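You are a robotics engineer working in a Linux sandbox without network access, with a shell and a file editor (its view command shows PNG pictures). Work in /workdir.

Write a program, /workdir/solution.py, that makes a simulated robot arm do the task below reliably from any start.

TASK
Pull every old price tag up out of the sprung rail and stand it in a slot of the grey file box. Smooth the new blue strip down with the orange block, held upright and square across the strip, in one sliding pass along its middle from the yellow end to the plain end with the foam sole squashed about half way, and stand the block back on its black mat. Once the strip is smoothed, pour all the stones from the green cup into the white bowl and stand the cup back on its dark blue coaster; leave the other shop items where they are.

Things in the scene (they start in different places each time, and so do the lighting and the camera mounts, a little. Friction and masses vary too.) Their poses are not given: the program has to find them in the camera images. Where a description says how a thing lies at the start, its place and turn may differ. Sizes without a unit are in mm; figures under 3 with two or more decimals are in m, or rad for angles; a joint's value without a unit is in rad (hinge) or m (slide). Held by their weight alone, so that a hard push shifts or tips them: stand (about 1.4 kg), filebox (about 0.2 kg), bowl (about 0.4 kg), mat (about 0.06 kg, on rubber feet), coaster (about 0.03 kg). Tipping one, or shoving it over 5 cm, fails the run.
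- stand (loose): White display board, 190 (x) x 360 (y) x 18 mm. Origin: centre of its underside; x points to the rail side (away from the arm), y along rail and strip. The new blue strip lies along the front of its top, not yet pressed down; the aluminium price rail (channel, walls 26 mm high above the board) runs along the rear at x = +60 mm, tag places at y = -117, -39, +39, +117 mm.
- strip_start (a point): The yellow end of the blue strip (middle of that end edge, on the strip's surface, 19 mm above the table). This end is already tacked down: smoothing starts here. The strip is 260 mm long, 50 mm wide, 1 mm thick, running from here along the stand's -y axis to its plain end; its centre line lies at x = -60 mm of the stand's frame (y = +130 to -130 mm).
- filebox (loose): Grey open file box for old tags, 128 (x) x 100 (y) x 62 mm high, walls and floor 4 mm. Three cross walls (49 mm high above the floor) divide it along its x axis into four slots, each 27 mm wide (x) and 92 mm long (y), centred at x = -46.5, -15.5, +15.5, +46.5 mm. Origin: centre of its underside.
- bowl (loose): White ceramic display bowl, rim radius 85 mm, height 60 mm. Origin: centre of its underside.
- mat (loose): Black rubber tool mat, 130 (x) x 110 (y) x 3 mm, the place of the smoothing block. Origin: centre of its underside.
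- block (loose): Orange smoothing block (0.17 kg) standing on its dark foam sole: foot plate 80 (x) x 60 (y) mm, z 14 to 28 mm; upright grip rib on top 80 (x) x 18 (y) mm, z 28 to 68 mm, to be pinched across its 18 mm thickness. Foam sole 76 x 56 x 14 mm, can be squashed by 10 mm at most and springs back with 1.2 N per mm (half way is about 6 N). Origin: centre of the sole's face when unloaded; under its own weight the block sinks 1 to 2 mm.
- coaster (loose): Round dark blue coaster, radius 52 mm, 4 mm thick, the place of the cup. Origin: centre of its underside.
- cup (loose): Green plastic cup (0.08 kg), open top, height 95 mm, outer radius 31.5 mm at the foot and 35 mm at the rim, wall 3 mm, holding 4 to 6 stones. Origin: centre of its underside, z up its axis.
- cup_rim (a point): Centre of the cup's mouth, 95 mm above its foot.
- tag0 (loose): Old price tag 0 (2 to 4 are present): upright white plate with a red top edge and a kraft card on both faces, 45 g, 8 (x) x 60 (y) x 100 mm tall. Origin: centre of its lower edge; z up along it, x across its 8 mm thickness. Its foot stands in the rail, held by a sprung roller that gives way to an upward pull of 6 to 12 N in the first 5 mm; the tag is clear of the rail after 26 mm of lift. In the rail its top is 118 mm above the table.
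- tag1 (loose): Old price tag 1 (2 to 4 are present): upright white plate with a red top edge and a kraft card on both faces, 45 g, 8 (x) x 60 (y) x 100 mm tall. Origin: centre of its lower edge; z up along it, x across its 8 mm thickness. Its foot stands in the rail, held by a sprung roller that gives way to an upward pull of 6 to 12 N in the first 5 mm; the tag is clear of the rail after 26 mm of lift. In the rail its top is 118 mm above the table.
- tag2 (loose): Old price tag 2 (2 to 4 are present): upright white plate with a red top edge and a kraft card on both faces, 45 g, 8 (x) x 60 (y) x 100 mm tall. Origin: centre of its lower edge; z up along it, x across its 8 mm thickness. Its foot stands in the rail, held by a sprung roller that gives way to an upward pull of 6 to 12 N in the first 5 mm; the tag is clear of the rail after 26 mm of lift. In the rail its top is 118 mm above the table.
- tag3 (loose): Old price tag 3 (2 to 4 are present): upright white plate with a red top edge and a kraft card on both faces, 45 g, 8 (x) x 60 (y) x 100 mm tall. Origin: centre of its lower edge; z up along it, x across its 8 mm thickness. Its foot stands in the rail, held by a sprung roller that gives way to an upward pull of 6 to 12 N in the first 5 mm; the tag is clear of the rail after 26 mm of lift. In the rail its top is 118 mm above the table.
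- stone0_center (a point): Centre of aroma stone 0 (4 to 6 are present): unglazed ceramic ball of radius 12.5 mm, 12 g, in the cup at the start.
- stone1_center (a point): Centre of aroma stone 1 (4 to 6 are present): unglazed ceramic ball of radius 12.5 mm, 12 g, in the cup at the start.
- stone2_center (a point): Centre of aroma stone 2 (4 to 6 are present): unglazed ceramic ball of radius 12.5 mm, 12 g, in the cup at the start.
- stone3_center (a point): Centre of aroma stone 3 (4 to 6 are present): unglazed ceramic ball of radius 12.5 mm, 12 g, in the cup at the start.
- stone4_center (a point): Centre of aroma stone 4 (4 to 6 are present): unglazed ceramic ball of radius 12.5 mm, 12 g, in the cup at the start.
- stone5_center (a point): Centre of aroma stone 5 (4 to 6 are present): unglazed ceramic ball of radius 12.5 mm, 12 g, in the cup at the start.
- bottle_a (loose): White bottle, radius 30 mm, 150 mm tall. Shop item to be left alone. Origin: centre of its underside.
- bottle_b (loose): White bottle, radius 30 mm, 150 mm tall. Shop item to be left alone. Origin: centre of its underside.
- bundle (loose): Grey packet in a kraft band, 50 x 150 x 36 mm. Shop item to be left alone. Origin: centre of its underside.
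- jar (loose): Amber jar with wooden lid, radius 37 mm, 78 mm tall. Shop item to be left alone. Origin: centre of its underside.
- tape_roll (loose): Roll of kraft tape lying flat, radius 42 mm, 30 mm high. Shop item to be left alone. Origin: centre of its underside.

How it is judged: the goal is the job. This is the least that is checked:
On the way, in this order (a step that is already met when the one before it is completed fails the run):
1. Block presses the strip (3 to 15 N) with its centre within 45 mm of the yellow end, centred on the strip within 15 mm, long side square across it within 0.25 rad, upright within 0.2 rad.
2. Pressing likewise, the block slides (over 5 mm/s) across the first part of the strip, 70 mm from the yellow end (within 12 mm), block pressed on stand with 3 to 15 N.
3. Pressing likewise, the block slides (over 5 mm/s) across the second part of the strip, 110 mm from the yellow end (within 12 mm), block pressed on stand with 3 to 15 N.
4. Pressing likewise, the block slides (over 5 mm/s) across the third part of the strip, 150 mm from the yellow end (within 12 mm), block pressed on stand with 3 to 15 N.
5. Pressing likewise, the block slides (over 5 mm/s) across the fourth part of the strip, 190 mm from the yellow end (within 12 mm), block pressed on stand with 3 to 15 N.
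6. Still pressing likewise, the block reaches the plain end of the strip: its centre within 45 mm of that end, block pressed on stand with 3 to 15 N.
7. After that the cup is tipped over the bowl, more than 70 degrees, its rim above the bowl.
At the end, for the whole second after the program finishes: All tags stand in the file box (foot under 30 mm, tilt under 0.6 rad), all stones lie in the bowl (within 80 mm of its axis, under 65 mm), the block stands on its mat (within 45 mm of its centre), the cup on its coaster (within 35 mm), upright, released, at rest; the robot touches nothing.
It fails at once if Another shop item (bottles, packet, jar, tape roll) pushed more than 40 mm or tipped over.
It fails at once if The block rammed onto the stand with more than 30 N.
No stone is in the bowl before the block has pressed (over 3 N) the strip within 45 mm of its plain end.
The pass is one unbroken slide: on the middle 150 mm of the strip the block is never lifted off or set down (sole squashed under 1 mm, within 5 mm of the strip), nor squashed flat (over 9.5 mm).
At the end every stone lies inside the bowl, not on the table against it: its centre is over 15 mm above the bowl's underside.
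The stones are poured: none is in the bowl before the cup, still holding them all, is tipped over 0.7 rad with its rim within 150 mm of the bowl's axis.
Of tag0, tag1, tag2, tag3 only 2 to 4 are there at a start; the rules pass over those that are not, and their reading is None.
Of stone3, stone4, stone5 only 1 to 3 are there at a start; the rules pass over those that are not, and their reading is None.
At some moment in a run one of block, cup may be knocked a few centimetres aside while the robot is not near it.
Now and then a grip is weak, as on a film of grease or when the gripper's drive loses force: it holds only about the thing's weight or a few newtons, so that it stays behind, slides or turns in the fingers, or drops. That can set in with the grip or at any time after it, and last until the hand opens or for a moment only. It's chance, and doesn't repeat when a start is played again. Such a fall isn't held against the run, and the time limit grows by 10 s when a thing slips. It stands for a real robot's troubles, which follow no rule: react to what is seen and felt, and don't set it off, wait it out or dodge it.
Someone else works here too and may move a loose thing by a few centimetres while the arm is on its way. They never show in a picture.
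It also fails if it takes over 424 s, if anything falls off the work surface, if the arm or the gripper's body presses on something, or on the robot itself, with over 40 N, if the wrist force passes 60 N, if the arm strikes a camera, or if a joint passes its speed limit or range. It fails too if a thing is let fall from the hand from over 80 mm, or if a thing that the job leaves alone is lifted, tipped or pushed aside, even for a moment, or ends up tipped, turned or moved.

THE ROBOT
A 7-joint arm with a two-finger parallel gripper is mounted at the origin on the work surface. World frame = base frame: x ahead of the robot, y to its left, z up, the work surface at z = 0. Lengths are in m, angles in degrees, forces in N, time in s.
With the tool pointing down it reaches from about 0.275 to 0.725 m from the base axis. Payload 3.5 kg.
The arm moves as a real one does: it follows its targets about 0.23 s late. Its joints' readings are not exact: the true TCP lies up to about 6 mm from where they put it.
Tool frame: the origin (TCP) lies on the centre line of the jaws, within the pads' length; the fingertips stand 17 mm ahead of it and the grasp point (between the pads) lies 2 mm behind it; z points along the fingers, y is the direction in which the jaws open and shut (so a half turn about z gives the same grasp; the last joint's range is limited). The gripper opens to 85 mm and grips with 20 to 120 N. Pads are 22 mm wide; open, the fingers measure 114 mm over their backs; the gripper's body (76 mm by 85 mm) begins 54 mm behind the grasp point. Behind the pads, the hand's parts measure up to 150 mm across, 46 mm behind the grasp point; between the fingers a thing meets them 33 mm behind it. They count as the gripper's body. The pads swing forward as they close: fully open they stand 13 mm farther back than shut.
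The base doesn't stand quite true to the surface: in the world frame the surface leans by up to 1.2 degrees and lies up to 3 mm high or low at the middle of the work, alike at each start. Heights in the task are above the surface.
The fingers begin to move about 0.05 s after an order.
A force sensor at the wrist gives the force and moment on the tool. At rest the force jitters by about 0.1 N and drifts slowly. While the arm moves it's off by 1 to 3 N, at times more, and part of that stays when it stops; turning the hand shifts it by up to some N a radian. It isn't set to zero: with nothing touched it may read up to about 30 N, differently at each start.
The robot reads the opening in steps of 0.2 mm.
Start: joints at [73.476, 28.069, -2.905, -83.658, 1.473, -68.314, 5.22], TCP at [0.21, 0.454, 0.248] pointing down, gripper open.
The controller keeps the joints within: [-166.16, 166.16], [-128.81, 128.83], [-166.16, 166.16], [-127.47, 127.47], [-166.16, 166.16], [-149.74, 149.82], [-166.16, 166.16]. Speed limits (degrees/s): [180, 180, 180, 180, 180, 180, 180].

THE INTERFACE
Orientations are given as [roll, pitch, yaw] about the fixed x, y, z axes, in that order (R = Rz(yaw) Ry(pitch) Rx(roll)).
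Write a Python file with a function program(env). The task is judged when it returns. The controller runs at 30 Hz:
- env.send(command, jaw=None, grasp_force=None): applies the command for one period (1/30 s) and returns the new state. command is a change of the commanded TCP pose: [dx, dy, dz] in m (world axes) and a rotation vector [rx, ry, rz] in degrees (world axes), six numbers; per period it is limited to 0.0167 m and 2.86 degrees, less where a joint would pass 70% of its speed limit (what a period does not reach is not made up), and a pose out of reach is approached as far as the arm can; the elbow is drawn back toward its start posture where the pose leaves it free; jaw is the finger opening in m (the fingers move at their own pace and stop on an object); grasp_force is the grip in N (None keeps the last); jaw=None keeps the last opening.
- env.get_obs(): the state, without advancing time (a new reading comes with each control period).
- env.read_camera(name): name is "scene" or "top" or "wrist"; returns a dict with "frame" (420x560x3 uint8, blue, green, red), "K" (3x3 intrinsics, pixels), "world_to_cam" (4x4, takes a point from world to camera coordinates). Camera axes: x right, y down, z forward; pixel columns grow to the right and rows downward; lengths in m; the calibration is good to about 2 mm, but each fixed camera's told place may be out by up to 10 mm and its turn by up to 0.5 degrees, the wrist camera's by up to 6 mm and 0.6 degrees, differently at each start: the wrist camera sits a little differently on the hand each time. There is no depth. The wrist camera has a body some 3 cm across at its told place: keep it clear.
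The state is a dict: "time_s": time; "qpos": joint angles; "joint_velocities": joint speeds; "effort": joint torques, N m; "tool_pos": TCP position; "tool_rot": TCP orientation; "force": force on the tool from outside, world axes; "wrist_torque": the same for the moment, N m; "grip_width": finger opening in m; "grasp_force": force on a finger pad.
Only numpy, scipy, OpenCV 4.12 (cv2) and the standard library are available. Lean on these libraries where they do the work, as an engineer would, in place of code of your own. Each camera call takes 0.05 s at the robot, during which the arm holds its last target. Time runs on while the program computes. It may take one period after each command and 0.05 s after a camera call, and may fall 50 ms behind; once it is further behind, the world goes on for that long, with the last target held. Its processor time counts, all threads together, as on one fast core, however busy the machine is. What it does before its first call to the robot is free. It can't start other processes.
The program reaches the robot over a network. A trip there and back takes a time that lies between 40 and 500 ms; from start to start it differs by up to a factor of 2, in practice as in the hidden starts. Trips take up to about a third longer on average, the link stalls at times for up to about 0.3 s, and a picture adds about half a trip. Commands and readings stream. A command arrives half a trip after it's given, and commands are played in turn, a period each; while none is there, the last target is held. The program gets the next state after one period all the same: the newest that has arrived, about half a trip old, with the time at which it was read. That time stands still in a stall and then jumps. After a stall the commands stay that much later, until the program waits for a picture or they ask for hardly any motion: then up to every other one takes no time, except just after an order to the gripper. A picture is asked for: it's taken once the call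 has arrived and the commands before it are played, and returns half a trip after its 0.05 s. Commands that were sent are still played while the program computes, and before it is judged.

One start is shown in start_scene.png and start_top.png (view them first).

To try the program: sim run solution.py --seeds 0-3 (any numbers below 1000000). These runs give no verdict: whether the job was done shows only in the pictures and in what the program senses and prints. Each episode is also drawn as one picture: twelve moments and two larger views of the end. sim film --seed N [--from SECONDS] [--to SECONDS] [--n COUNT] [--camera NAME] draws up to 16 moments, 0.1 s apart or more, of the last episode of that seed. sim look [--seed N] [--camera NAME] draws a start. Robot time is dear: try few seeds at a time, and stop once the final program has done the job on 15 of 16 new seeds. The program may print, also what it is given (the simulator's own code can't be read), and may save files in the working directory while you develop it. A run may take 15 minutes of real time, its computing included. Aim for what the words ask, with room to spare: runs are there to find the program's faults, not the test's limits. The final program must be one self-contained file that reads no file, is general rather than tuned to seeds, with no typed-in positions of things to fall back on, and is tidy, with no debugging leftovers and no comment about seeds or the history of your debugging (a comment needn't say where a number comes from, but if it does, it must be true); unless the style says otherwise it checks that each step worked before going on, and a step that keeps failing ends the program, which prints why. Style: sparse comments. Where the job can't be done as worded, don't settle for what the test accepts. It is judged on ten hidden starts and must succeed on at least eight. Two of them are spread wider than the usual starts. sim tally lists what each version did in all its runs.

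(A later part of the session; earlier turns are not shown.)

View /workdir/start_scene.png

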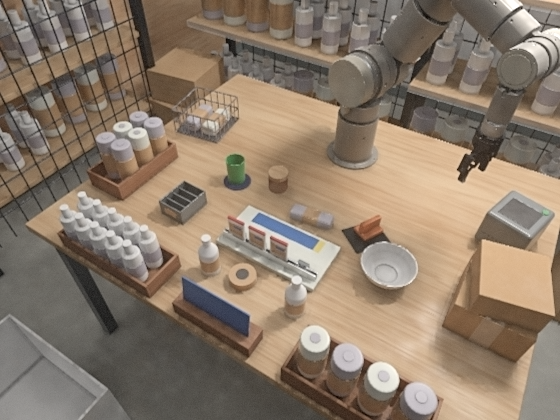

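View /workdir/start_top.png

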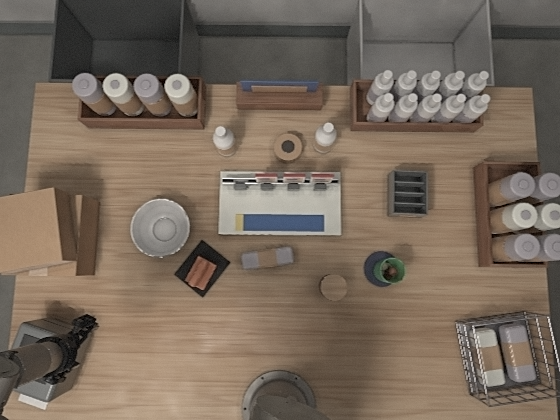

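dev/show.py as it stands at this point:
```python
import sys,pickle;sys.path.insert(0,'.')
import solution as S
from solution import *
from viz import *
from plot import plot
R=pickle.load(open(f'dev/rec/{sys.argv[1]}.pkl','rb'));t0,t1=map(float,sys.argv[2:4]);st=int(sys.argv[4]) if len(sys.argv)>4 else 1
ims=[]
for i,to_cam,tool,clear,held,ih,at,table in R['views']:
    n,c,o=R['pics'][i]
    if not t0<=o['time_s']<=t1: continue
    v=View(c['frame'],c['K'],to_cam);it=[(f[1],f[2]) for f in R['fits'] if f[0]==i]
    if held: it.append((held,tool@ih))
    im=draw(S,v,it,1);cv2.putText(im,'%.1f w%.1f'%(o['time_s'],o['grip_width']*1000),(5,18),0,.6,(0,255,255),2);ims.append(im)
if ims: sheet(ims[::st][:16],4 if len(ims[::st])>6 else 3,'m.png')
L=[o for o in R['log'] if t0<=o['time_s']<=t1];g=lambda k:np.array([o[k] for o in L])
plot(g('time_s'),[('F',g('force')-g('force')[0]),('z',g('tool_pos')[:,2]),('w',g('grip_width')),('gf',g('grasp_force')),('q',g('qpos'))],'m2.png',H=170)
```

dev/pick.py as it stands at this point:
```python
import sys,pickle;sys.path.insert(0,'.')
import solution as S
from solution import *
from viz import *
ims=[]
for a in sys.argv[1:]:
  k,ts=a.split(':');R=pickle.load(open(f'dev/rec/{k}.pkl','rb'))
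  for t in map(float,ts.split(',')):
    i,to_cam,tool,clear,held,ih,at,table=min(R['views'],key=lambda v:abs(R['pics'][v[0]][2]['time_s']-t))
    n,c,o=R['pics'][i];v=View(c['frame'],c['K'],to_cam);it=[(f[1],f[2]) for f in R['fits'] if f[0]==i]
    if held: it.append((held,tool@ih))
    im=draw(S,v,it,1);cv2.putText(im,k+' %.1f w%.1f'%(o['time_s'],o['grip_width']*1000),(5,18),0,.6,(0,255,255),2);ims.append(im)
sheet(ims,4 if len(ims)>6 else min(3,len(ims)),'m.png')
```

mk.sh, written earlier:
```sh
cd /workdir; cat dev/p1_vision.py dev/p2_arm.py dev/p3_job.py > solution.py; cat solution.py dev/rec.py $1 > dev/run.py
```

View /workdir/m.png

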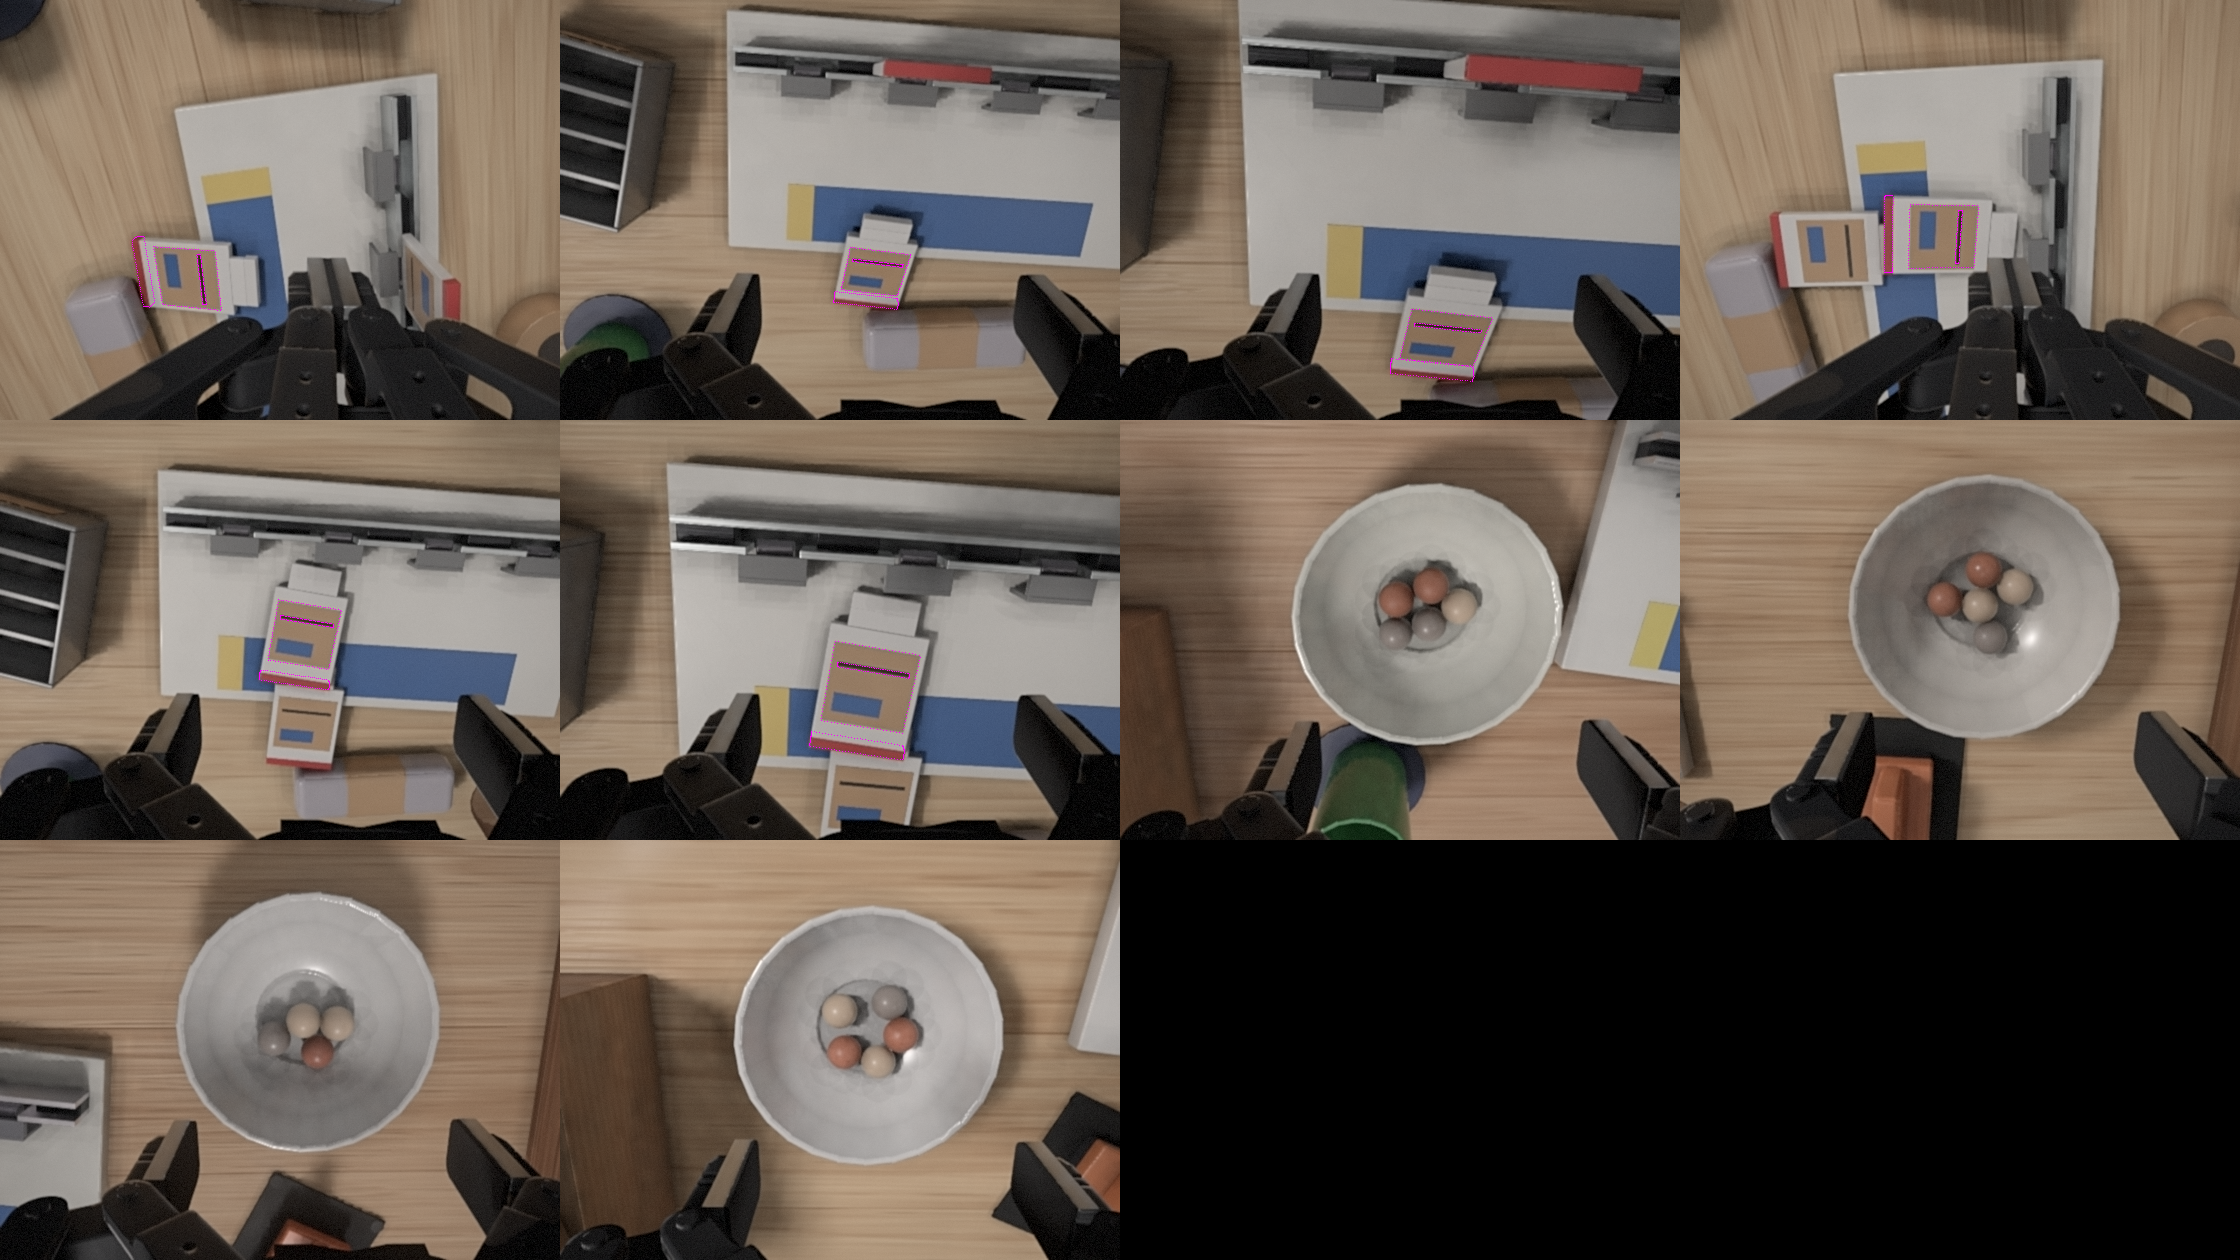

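```bash
cd /workdir; wc -l solution.py; cat > dev/hook_tag.py <<'E'
HS = {}
def HOOK(e, k):
    j = JOB[0]; o = e.get_obs()
    if o['time_s'] < 2: HS.clear()
    if j.held == 'tag' and o['tool_pos'][2] > .2 and len(j.filed) == 1:
        HS['n'] = HS.get('n', 0) + 1
        if HS['n'] == 35: HS['open'] = 8
    if HS.get('open', 0) > 0:
        HS['open'] -= 1; return dict(jaw=0.012 if HS['open'] else 0.0)
    return k
E
sh dev/mk.sh dev/hook_tag.py;  sim run dev/run.py --seeds 1
```

```text
1235 solution.py
seed 1: ran (139.62 s, 4.72 s of it while the program computed)
  peaks (forces smoothed over 0.04 s; joint_speed as a share of its limit): {'wrist_N': 13.9, 'joint_speed': 0.39}; upsets: ['cup knocked at 41.4 s']
  printed:
      25.5 s  wrist camera calibrated, worst view off by 0.40 px
      40.0 s  the tag has shifted in the hand by 0.014 m and 0 degrees
      41.4 s  the tag stayed behind in the rail
      58.6 s  the tag has shifted in the hand by 0.012 m and 0 degrees
      59.7 s  the tag stayed behind in the rail
          see 83.8 box 27.3
     115.2 s  the tag fell out of the hand
     137.9 s  stopped: a tag has fallen and cannot be found
    weak [(37.1, 1.8)] lag 0.71 qmax [ 73.  56.  23. 104.  20.  84.  98.] qmin4 43.0
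    rec 175
seed 1 drawn, picture: /workdir/pics/film_10_1.png
1 run
```

```bash
cd /workdir; wc -l dev/p*_*.py; python3 dev/show.py 175 30 66; python3 dev/pick.py 175:37,40,56,58.6,115,121,124,127,130,133,135,138
```

View /workdir/m.png

View /workdir/m2.png

```text
  397 dev/p1_vision.py
  243 dev/p2_arm.py
  595 dev/p3_job.py
   40 dev/probe2_body.py
 1275 total
```

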